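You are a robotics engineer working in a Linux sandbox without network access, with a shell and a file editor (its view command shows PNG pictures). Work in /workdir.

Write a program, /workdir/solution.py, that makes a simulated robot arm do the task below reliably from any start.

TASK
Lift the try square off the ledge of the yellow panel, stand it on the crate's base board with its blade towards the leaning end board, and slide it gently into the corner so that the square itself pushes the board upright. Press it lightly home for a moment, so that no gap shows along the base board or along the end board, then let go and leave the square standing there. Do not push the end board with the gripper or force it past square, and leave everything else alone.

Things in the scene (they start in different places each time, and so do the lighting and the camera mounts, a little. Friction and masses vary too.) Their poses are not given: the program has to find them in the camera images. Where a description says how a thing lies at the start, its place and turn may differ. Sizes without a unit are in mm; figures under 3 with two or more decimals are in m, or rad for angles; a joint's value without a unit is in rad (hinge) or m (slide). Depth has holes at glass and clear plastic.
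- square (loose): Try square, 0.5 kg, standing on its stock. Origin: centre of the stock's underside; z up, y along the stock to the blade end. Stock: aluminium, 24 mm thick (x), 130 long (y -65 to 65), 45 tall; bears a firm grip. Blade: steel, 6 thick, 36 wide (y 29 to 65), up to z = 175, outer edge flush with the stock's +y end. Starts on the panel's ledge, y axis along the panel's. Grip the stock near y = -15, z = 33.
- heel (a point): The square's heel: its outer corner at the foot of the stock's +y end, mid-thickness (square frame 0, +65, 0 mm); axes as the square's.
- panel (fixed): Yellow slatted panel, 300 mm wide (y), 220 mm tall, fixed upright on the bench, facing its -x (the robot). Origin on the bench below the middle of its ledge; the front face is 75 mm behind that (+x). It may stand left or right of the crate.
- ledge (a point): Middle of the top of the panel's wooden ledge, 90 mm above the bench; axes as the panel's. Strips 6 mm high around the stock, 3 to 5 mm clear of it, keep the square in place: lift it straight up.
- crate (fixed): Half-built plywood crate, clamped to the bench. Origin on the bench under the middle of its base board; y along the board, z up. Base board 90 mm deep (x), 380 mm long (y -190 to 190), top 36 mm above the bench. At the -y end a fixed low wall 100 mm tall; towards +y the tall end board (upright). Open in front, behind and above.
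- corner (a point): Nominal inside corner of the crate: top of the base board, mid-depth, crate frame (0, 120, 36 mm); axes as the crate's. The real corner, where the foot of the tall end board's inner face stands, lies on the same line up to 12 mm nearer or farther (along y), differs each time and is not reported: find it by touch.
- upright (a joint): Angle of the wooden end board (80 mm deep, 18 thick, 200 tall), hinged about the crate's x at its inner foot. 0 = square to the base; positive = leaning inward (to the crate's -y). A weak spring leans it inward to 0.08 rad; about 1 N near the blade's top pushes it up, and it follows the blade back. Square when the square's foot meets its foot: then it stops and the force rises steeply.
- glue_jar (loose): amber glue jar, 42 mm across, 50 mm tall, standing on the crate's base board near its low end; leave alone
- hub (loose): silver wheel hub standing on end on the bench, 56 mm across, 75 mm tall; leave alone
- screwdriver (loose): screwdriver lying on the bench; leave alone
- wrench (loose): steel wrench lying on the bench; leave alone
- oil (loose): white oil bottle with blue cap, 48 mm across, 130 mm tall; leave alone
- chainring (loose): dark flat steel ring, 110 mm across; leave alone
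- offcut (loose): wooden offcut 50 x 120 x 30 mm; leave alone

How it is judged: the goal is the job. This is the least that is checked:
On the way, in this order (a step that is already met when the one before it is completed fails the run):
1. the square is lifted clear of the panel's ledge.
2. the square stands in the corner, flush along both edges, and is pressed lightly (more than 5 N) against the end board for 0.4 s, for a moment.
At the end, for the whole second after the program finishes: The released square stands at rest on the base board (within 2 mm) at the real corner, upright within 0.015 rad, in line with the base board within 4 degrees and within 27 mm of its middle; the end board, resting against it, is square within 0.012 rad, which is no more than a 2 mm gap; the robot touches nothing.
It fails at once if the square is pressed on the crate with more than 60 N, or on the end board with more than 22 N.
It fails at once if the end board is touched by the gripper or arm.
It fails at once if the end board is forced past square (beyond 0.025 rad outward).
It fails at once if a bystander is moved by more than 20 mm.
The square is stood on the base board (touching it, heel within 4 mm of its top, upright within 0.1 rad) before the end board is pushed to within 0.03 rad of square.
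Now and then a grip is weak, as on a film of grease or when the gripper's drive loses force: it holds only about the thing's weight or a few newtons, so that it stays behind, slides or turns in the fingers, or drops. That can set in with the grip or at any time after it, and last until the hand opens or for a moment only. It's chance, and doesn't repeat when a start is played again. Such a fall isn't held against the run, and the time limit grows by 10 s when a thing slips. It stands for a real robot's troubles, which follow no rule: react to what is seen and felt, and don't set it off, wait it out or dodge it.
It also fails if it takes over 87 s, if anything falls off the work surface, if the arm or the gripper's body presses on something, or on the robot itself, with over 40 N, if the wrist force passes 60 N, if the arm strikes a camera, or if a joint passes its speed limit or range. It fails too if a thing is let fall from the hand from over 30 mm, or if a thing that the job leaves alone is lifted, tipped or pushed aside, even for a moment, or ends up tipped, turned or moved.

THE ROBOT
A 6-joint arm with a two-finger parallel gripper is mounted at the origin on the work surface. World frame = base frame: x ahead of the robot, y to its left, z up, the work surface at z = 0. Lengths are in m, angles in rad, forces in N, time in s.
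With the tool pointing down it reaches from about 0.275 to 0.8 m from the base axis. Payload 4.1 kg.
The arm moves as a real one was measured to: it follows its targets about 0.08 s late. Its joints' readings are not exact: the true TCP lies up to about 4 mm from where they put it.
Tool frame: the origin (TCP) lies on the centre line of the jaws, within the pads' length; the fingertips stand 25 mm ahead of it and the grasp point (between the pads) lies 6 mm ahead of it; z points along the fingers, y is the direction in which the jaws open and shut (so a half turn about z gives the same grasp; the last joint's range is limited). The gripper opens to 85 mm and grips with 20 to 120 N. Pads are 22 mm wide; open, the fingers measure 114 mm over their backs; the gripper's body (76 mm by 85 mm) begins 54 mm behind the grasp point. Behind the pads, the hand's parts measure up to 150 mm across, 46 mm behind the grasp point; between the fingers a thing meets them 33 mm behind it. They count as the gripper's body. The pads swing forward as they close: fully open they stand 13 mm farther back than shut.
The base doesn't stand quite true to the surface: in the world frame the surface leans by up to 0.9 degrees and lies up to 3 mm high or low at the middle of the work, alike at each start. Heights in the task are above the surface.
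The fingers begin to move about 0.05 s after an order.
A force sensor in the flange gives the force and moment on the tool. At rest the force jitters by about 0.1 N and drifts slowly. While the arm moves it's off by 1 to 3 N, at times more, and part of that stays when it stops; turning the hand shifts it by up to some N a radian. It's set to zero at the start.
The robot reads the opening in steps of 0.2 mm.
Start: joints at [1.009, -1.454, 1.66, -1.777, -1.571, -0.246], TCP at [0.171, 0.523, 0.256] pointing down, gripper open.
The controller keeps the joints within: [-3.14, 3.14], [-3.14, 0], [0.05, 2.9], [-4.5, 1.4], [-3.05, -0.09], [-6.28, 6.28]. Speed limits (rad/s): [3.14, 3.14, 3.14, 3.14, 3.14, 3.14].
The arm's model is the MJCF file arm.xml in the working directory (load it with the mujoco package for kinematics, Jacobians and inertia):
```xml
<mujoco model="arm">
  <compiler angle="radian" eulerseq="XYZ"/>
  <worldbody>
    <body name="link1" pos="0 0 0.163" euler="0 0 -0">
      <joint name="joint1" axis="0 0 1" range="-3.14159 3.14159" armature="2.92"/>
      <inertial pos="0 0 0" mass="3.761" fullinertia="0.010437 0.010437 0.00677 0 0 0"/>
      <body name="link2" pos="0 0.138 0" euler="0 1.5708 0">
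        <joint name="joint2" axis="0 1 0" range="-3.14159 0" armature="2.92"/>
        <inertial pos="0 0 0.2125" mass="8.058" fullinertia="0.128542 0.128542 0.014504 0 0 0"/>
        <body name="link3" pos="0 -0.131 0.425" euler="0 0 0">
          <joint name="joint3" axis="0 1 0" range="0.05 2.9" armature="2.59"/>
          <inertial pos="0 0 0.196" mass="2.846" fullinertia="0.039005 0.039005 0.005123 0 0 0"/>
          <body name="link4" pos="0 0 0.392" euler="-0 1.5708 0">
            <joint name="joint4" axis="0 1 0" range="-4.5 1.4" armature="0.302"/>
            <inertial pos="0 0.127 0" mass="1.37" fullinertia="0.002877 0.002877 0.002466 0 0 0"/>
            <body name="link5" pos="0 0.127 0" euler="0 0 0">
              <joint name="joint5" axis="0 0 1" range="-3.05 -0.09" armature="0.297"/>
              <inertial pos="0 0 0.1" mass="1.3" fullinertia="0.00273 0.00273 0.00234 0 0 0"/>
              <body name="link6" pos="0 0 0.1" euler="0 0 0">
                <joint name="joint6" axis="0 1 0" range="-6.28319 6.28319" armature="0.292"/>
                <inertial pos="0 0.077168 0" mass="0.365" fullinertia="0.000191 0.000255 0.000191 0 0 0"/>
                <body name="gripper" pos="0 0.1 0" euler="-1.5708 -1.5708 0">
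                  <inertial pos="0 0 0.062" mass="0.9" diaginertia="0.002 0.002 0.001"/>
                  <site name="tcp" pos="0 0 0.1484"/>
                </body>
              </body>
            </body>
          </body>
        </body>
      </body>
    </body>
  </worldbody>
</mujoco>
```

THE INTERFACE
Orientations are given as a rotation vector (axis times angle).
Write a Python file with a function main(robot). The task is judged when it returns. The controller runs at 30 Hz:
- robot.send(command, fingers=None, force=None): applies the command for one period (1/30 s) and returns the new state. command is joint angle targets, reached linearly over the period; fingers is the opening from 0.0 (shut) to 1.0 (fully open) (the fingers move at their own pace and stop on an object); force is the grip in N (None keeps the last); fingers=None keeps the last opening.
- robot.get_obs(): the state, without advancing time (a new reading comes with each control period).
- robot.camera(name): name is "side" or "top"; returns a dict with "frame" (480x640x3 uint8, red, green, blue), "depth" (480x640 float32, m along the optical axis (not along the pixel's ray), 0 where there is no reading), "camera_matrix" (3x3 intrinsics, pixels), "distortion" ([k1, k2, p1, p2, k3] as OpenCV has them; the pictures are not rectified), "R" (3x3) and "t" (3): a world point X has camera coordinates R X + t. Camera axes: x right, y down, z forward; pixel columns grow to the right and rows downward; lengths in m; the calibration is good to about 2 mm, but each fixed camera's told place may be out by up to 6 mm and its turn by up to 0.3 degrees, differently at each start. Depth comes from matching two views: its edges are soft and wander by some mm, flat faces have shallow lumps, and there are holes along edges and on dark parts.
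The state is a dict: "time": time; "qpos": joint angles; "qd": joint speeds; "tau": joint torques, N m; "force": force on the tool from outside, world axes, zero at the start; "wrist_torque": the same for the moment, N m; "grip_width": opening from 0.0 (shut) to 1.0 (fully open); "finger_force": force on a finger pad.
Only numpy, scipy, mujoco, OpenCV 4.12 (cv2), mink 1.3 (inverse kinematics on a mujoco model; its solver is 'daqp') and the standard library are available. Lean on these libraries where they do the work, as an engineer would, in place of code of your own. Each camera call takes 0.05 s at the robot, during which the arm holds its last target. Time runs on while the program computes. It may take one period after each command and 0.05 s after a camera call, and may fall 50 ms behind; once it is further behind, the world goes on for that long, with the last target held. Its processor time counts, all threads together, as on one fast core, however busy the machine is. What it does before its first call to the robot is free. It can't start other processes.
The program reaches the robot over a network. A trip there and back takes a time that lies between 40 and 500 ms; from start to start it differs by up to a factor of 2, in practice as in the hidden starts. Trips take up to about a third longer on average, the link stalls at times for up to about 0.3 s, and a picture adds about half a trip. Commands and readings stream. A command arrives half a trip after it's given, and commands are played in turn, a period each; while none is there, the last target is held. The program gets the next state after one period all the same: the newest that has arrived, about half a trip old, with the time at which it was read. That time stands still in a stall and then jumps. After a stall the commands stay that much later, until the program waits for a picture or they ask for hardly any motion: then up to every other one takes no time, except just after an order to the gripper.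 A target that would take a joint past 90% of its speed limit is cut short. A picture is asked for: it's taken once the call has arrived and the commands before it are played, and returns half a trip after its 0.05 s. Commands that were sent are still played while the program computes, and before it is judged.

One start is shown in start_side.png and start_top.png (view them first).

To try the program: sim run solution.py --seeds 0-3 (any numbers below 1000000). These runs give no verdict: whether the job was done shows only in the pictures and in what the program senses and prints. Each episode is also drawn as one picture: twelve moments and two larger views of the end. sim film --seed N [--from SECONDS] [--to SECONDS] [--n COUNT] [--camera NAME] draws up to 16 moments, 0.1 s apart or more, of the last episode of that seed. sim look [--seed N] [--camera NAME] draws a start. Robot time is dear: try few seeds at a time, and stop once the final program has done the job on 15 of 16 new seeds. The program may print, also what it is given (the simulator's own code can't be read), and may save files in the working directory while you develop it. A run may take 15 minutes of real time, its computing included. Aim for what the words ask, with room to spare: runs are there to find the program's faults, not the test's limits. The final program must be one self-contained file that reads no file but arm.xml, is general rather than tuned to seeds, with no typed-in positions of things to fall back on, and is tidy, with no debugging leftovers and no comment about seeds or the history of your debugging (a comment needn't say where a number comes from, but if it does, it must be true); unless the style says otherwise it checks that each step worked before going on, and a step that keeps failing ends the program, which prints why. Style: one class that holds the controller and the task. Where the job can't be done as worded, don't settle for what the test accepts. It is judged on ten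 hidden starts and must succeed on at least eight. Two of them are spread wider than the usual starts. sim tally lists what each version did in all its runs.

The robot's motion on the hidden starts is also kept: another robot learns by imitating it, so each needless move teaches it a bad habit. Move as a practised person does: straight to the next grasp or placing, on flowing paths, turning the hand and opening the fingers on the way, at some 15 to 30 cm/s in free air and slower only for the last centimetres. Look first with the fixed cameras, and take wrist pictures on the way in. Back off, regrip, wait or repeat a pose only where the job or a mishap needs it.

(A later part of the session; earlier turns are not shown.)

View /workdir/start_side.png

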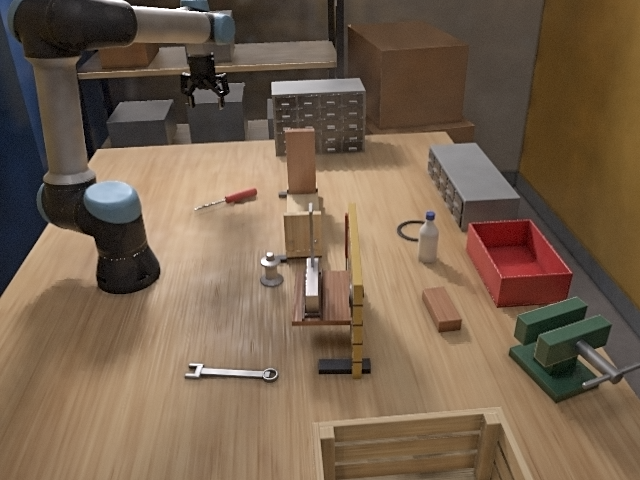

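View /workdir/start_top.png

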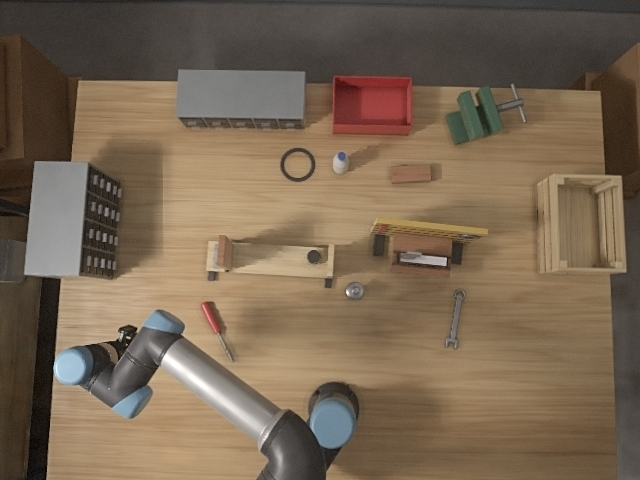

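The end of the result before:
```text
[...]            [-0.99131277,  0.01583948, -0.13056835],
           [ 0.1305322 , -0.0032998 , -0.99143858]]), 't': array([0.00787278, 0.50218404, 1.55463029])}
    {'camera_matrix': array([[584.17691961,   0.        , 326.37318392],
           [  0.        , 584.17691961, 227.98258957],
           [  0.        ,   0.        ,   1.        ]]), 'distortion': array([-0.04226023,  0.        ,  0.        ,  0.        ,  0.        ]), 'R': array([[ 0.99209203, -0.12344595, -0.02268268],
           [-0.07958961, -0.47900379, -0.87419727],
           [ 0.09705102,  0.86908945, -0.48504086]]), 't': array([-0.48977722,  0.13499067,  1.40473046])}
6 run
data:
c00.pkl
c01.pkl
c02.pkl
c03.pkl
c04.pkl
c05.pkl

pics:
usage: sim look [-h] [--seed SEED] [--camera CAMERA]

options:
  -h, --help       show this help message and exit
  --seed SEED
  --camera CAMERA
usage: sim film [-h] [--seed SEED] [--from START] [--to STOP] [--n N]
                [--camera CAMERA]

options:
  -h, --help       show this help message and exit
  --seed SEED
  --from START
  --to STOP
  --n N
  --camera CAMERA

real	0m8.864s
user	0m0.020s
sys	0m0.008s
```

```bash
cd /workdir; cat > viz.py <<'E'
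import pickle, numpy as np, cv2
def cloud(c):
    v,u=np.mgrid[:480,:640]
    xy=cv2.undistortPoints(np.stack([u,v],-1).reshape(-1,1,2).astype(np.float32),c['camera_matrix'],c['distortion']).reshape(480,640,2)
    d=c['depth']; P=np.dstack([xy*d[...,None],d])
    return (P-c['t'])@c['R']
if __name__=='__main__':
  rows=[]
  for k in range(6):
    d=pickle.load(open(f'data/c{k:02d}.pkl','rb'))
    rows.append(np.hstack([d['top'][0]['frame'],d['side'][0]['frame']])[...,::-1])
  cv2.imwrite('a.png',np.vstack(rows[:3]));cv2.imwrite('b.png',np.vstack(rows[3:]))
  d=pickle.load(open(f'data/c00.pkl','rb'))
  out=[]
  for n,sl in (('top',np.s_[190:310,190:510]),('side',np.s_[110:390,220:400])):
    c=d[n][0];P=cloud(c);z=np.clip((P[...,2]+.02)/.3,0,1)
    im=cv2.applyColorMap((z*255).astype(np.uint8),cv2.COLORMAP_TURBO);im[c['depth']==0]=0
    f=lambda a:cv2.resize(a[sl],None,fx=4,fy=4,interpolation=cv2.INTER_NEAREST)
    cv2.imwrite(n+'.png',(np.vstack if n=='top' else np.hstack)([f(c['frame'][...,::-1]),f(im)]))
E
python viz.py
```

View /workdir/a.png

View /workdir/b.png

View /workdir/top.png

View /workdir/side.png

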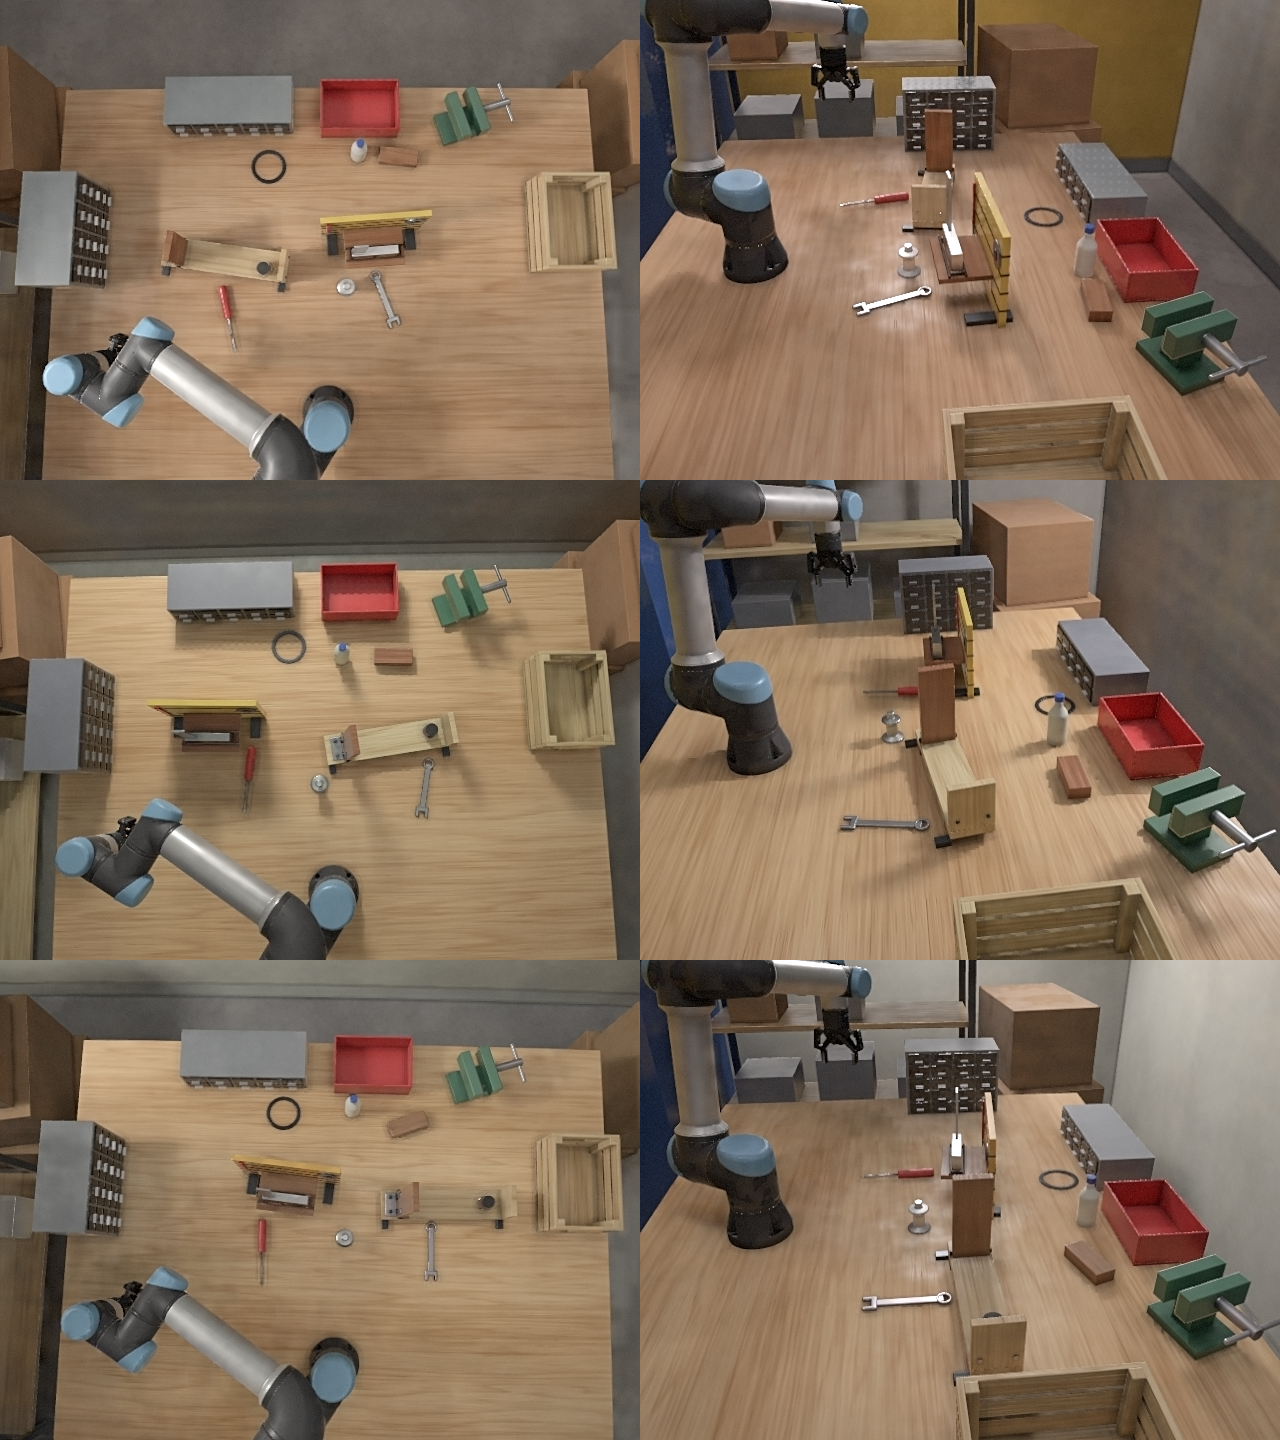

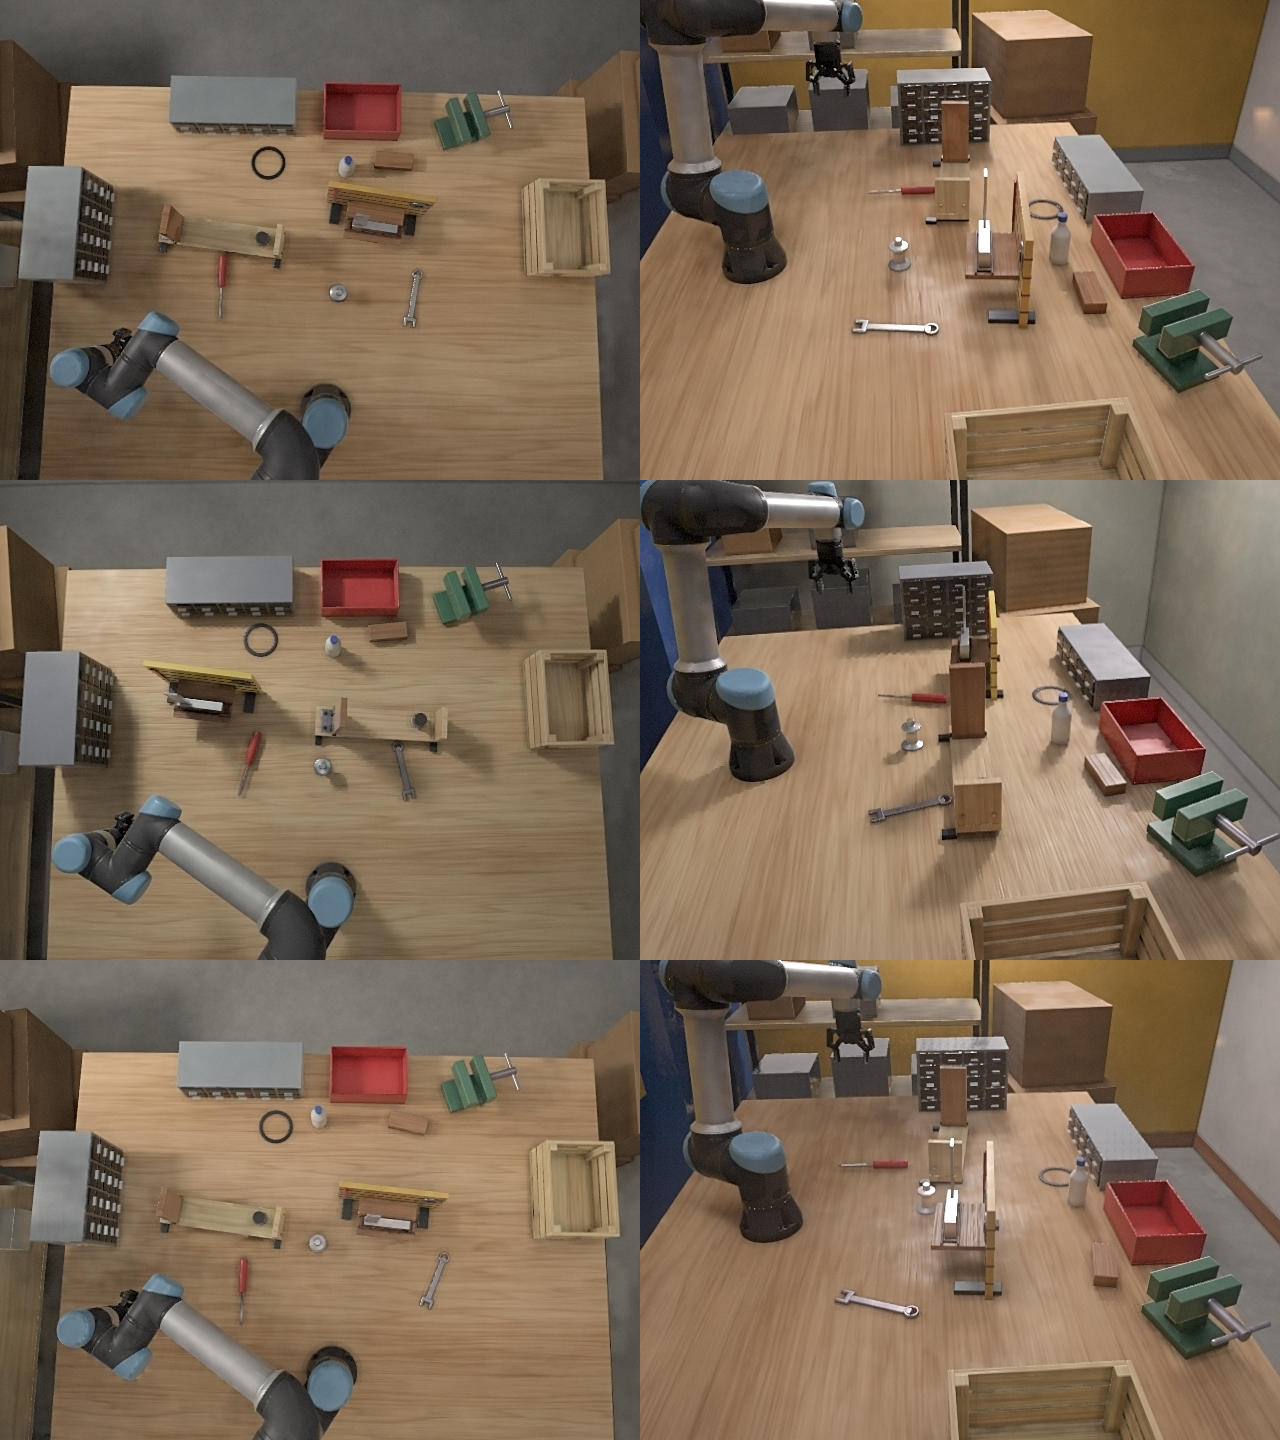

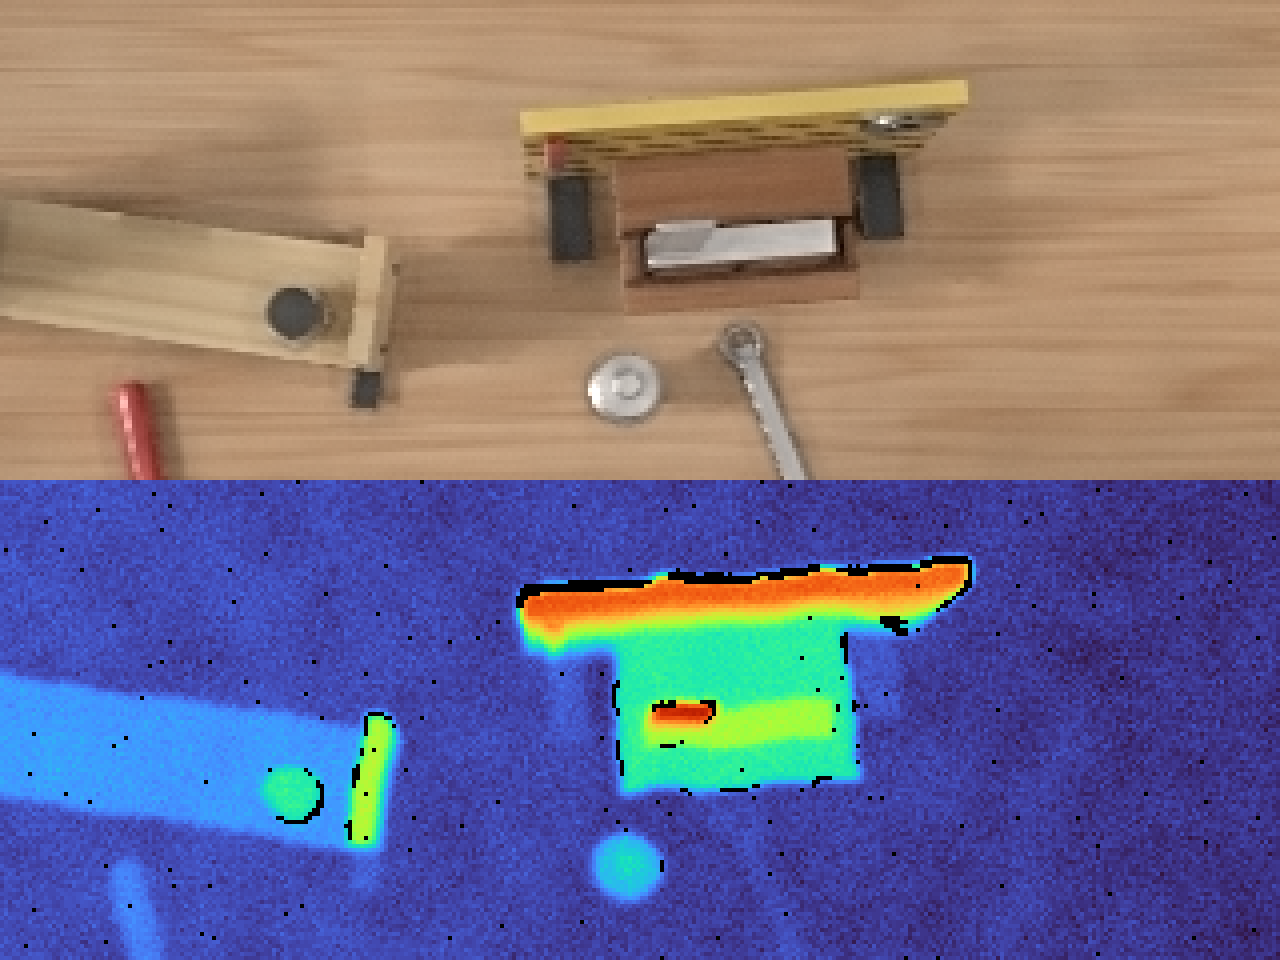

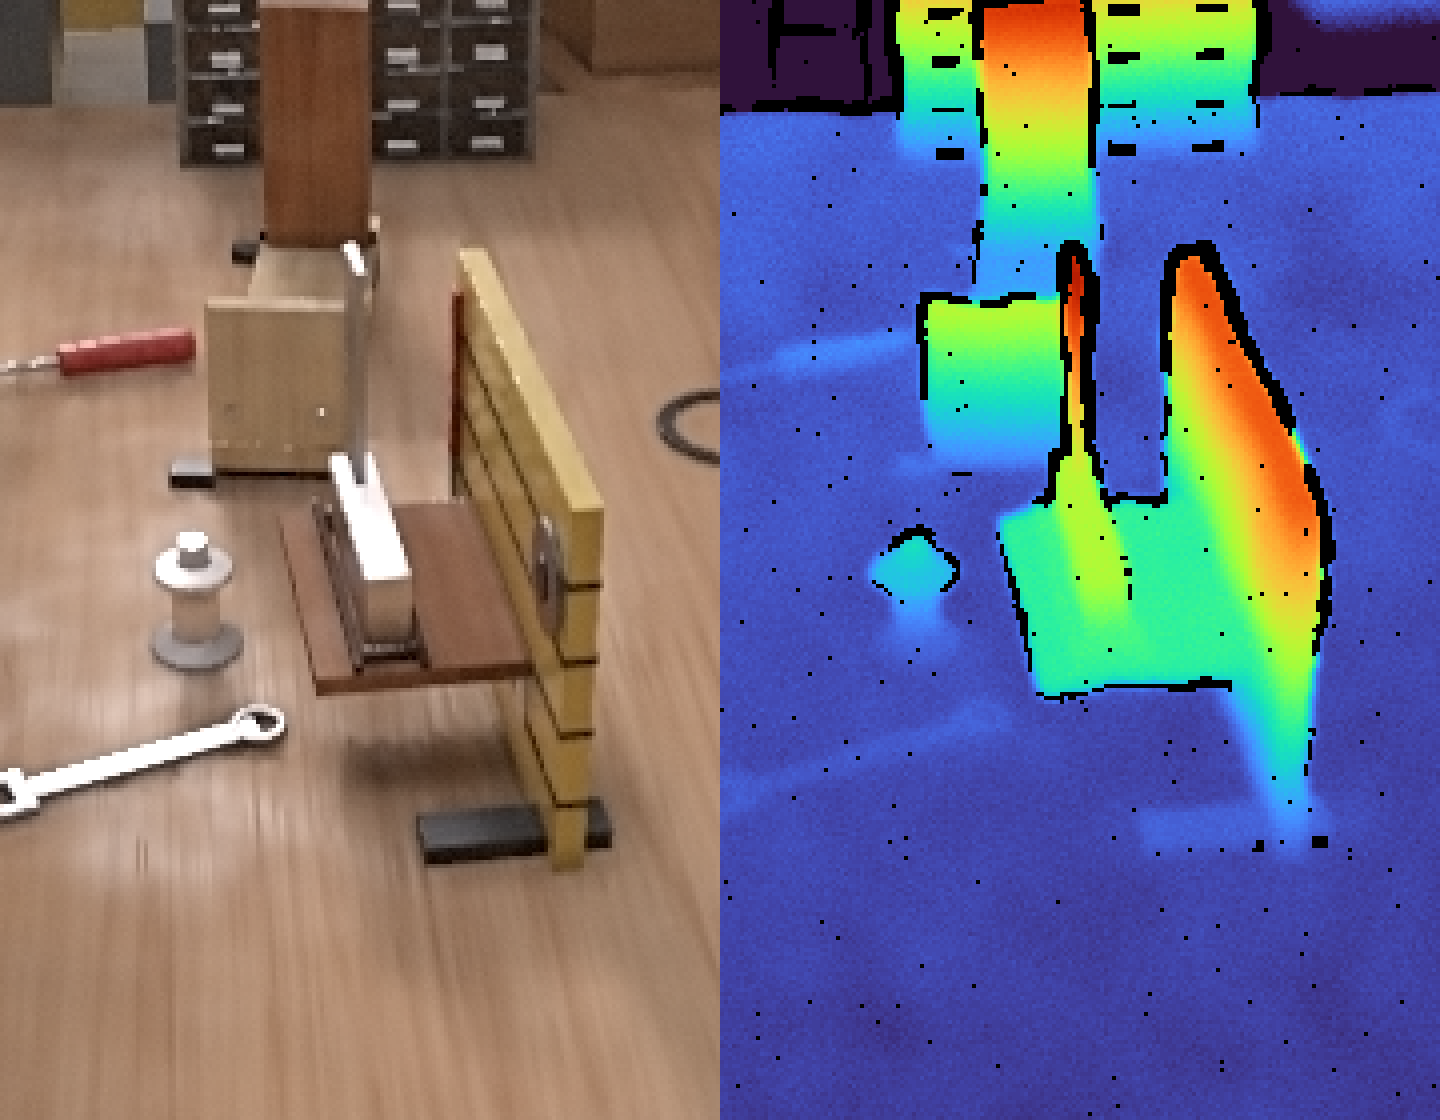

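```bash
cd /workdir; cat > an1.py <<'E'
from viz import *
np.set_printoptions(precision=2,suppress=True)
ims=[];rs=[]
for k in range(6):
    d=pickle.load(open(f'data/c{k:02d}.pkl','rb'))
    row=[];rr=[]
    for n in ('top','side'):
        c=d[n][0];P=cloud(c);ok=(c['depth']>0)
        m=ok&(P[...,0]>.15)&(P[...,0]<.8)&(abs(P[...,1])<.55)&(abs(P[...,2])<.03)
        A=np.dstack([P[...,0]-.5,P[...,1],np.ones((480,640))])
        mm=m
        for t in (.012,.008,.006,.006):
            w=np.linalg.lstsq(A[mm],P[...,2][mm],rcond=None)[0]; r=P[...,2]-A@w; mm=m&(abs(r)<t)
        dd=(d[n][1]['depth']-c['depth'])[mm&(d[n][1]['depth']>0)]
        print(k,n,w*1e3,'rms',r[mm].std()*1e3,'frame diff',dd.std()*1e3)
        rr.append(cv2.applyColorMap(np.clip(128+cv2.GaussianBlur(r,(0,0),2)*1e3*20,0,255).astype(np.uint8),cv2.COLORMAP_TURBO))
        s=ok&(r>.015)&(r<.3)
        im=np.zeros((350,900,3),np.uint8)
        u=((.45-P[...,1][s])*1e3).astype(int);v=((.7-P[...,0][s])*1e3).astype(int);g=(u>=0)&(u<900)&(v>=0)&(v<350)
        o=np.argsort(r[s][g]);col=cv2.applyColorMap((r[s][g][o]/.3*255).astype(np.uint8)[:,None],cv2.COLORMAP_TURBO)[:,0]
        for a in(0,1):
          for b in (0,1): im[np.minimum(v[g][o]+a,349),np.minimum(u[g][o]+b,899)]=col
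        row.append(im)
    ims.append(np.hstack(row));rs.append(np.hstack(rr))
cv2.imwrite('a.png',np.vstack(ims[:4]));cv2.imwrite('b.png',np.vstack(rs[:2]))
E
python an1.py
```

View /workdir/a.png

View /workdir/b.png

```text
0 top [ 0.68 12.33  0.44] rms 2.996385251513636 frame diff 4.847403
0 side [-4.3  14.54  4.24] rms 2.207330821577173 frame diff 4.42972
1 top [-1.1  15.86 -5.43] rms 3.0036981785200667 frame diff 4.9352365
1 side [-0.83  9.98 -3.05] rms 2.217523282110021 frame diff 4.4644175
2 top [0.14 7.42 5.75] rms 3.0183704095981905 frame diff 4.9403663
2 side [ 1.09  6.09 -5.55] rms 2.1987212549294823 frame diff 4.4573054
3 top [ 4.13 11.72  2.64] rms 3.019409467307507 frame diff 4.993105
3 side [ 5.94 13.26  0.21] rms 2.2367096693505126 frame diff 4.449205
4 top [ 0.43 11.67 -3.39] rms 3.0065592590834505 frame diff 4.9079213
4 side [ 2.07 15.44  4.48] rms 2.1653797119594818 frame diff 4.3222814
5 top [-0.34 10.89 -4.08] rms 3.0232310440787478 frame diff 4.995134
5 side [-1.46 14.33  5.4 ] rms 2.198100969165188 frame diff 4.5751667
```

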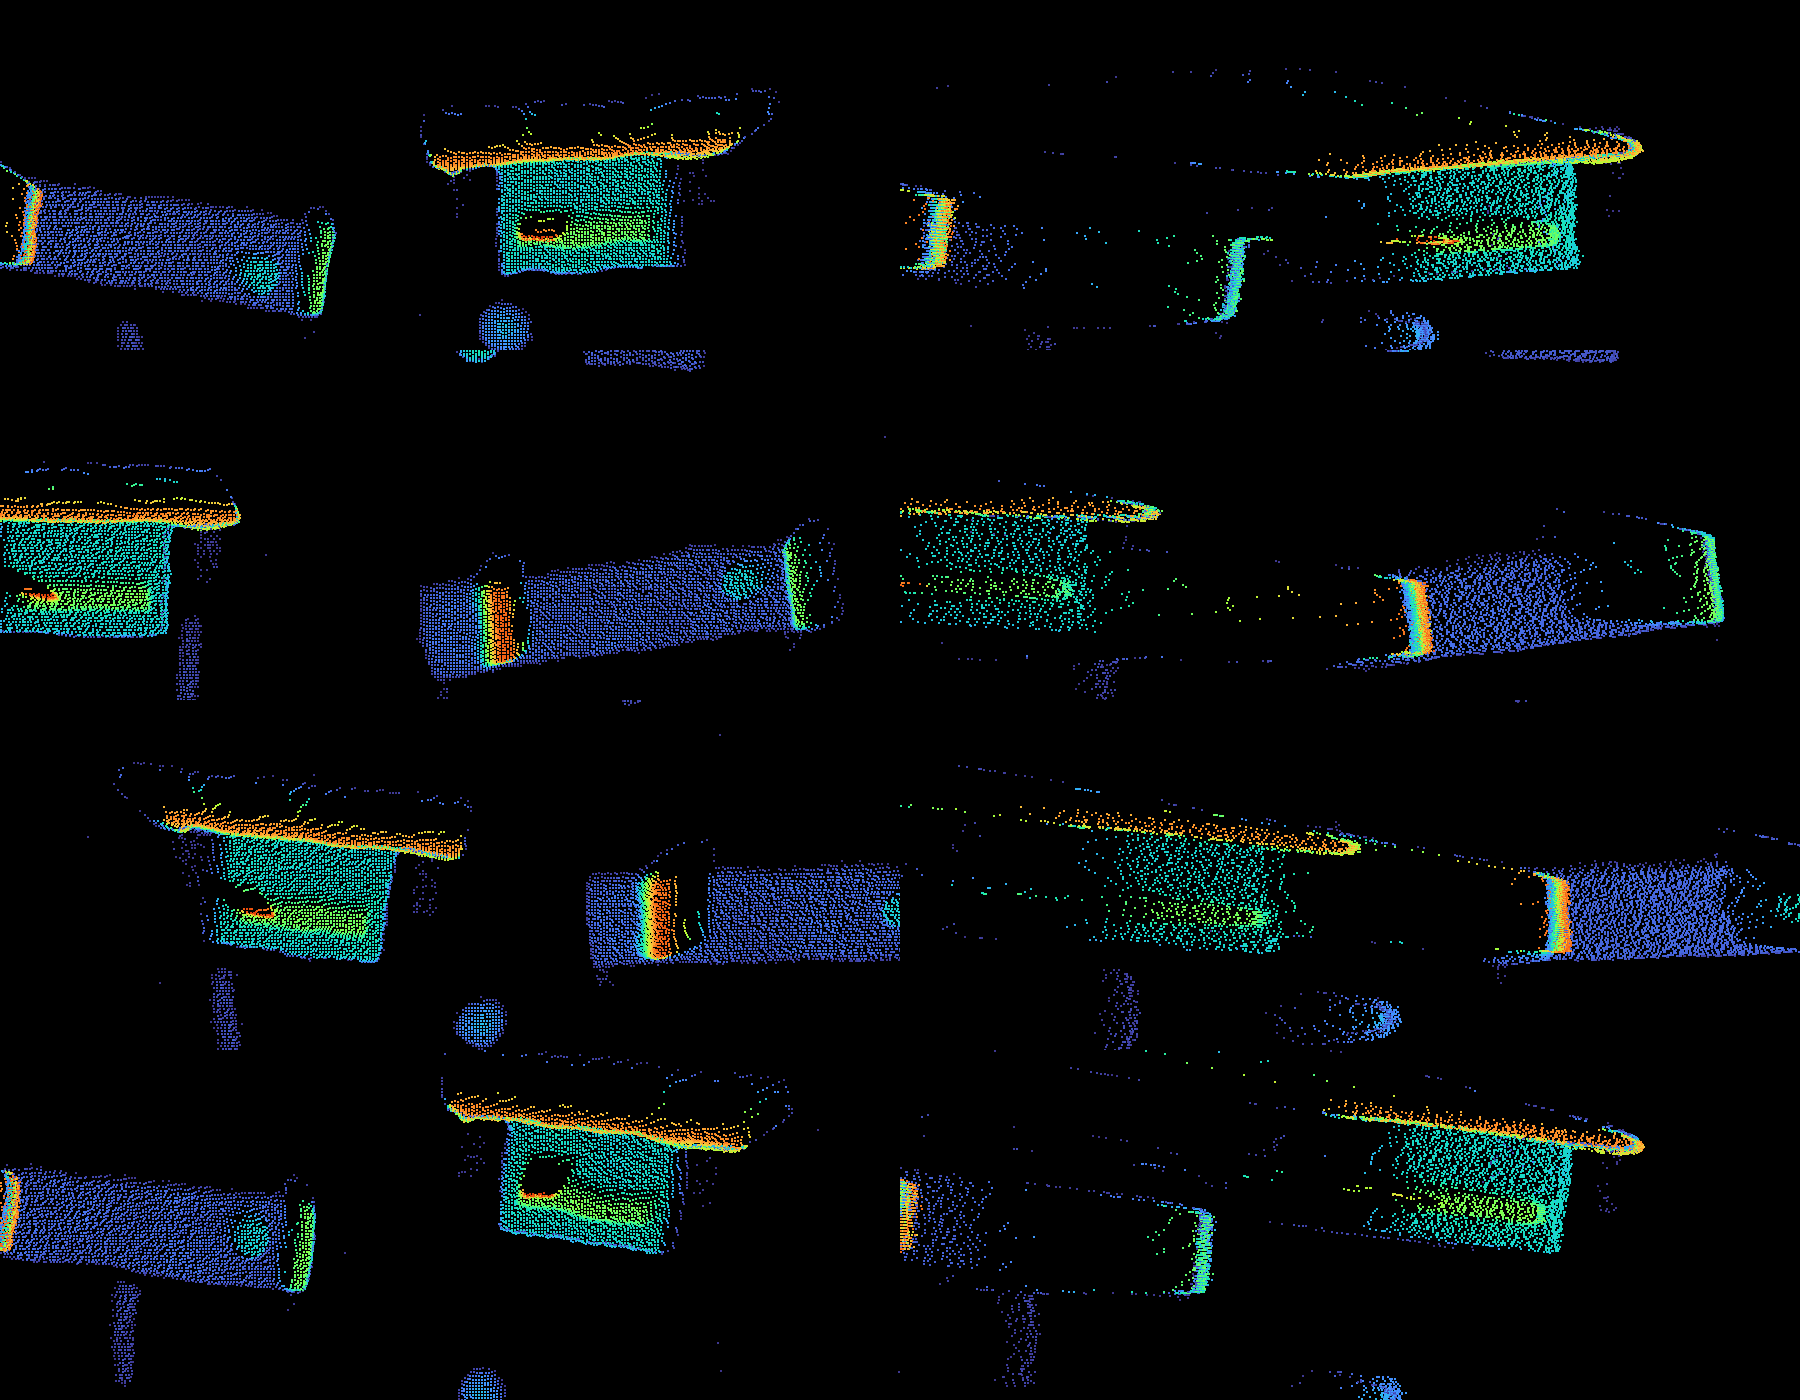

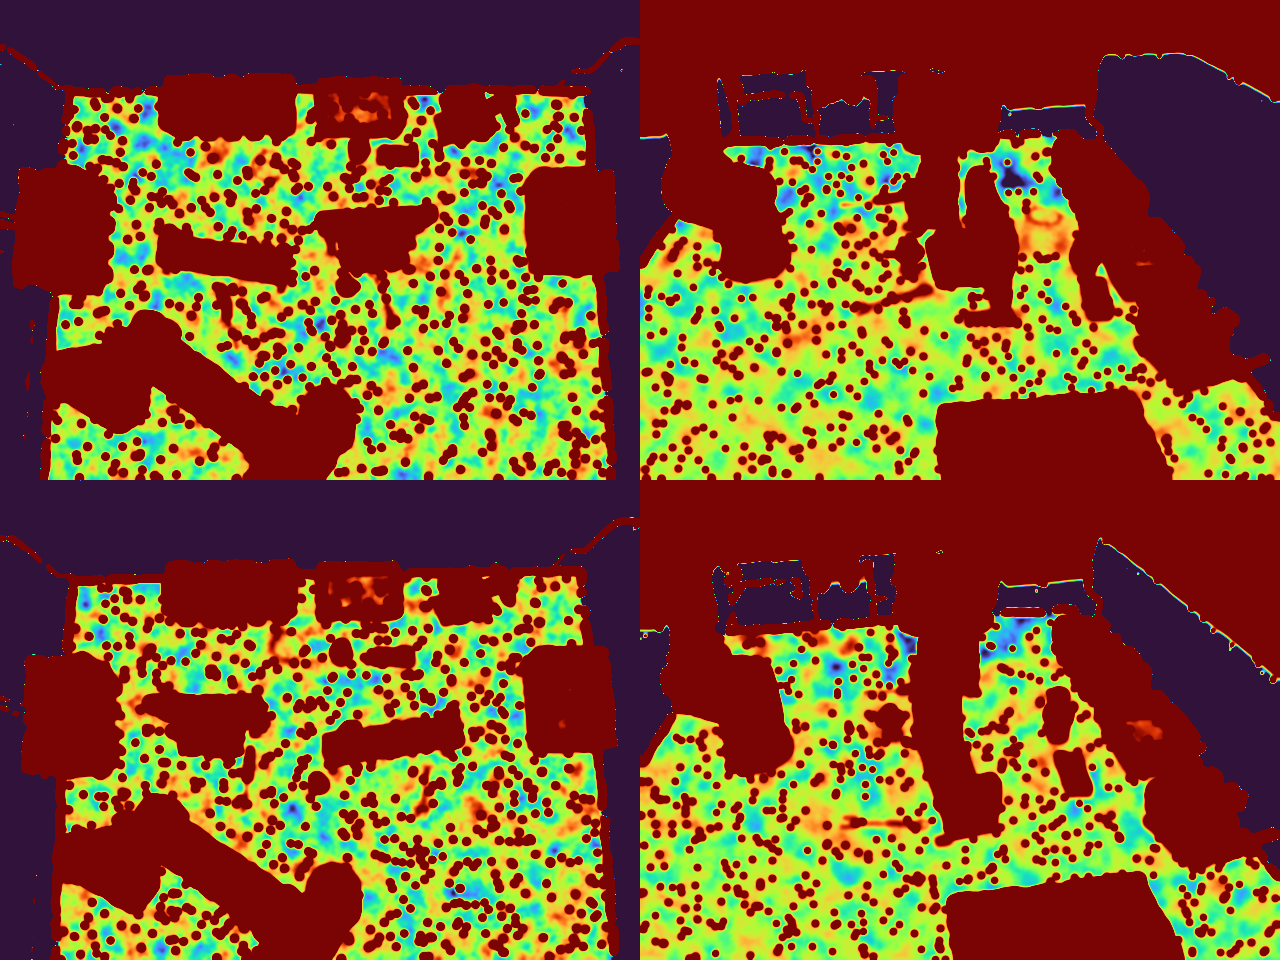

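```bash
cd /workdir; cat > an2.py <<'E'
from viz import *
ims=[];caps=[]
for k in range(6):
    d=pickle.load(open(f'data/c{k:02d}.pkl','rb'))
    c=d['top'][0];P=cloud(c)
    m=(c['depth']>0)&(P[...,0]>.35)&(P[...,0]<.7)&(abs(P[...,1])<.55)&(P[...,2]>.248)
    v,u=np.nonzero(m);v=int(np.median(v));u=int(np.median(u))
    f=c['frame'][...,::-1]
    ims.append(cv2.resize(f[v-40:v+35,u-35:u+85],None,fx=5,fy=5,interpolation=cv2.INTER_CUBIC))
    if k<2: caps.append(cv2.resize(f[300:470,30:380],None,fx=4,fy=4,interpolation=cv2.INTER_CUBIC))
cv2.imwrite('a.png',np.vstack([np.hstack(ims[:3]),np.hstack(ims[3:])]));cv2.imwrite('b.png',np.vstack(caps))
E
python an2.py
```

View /workdir/a.png

View /workdir/b.png

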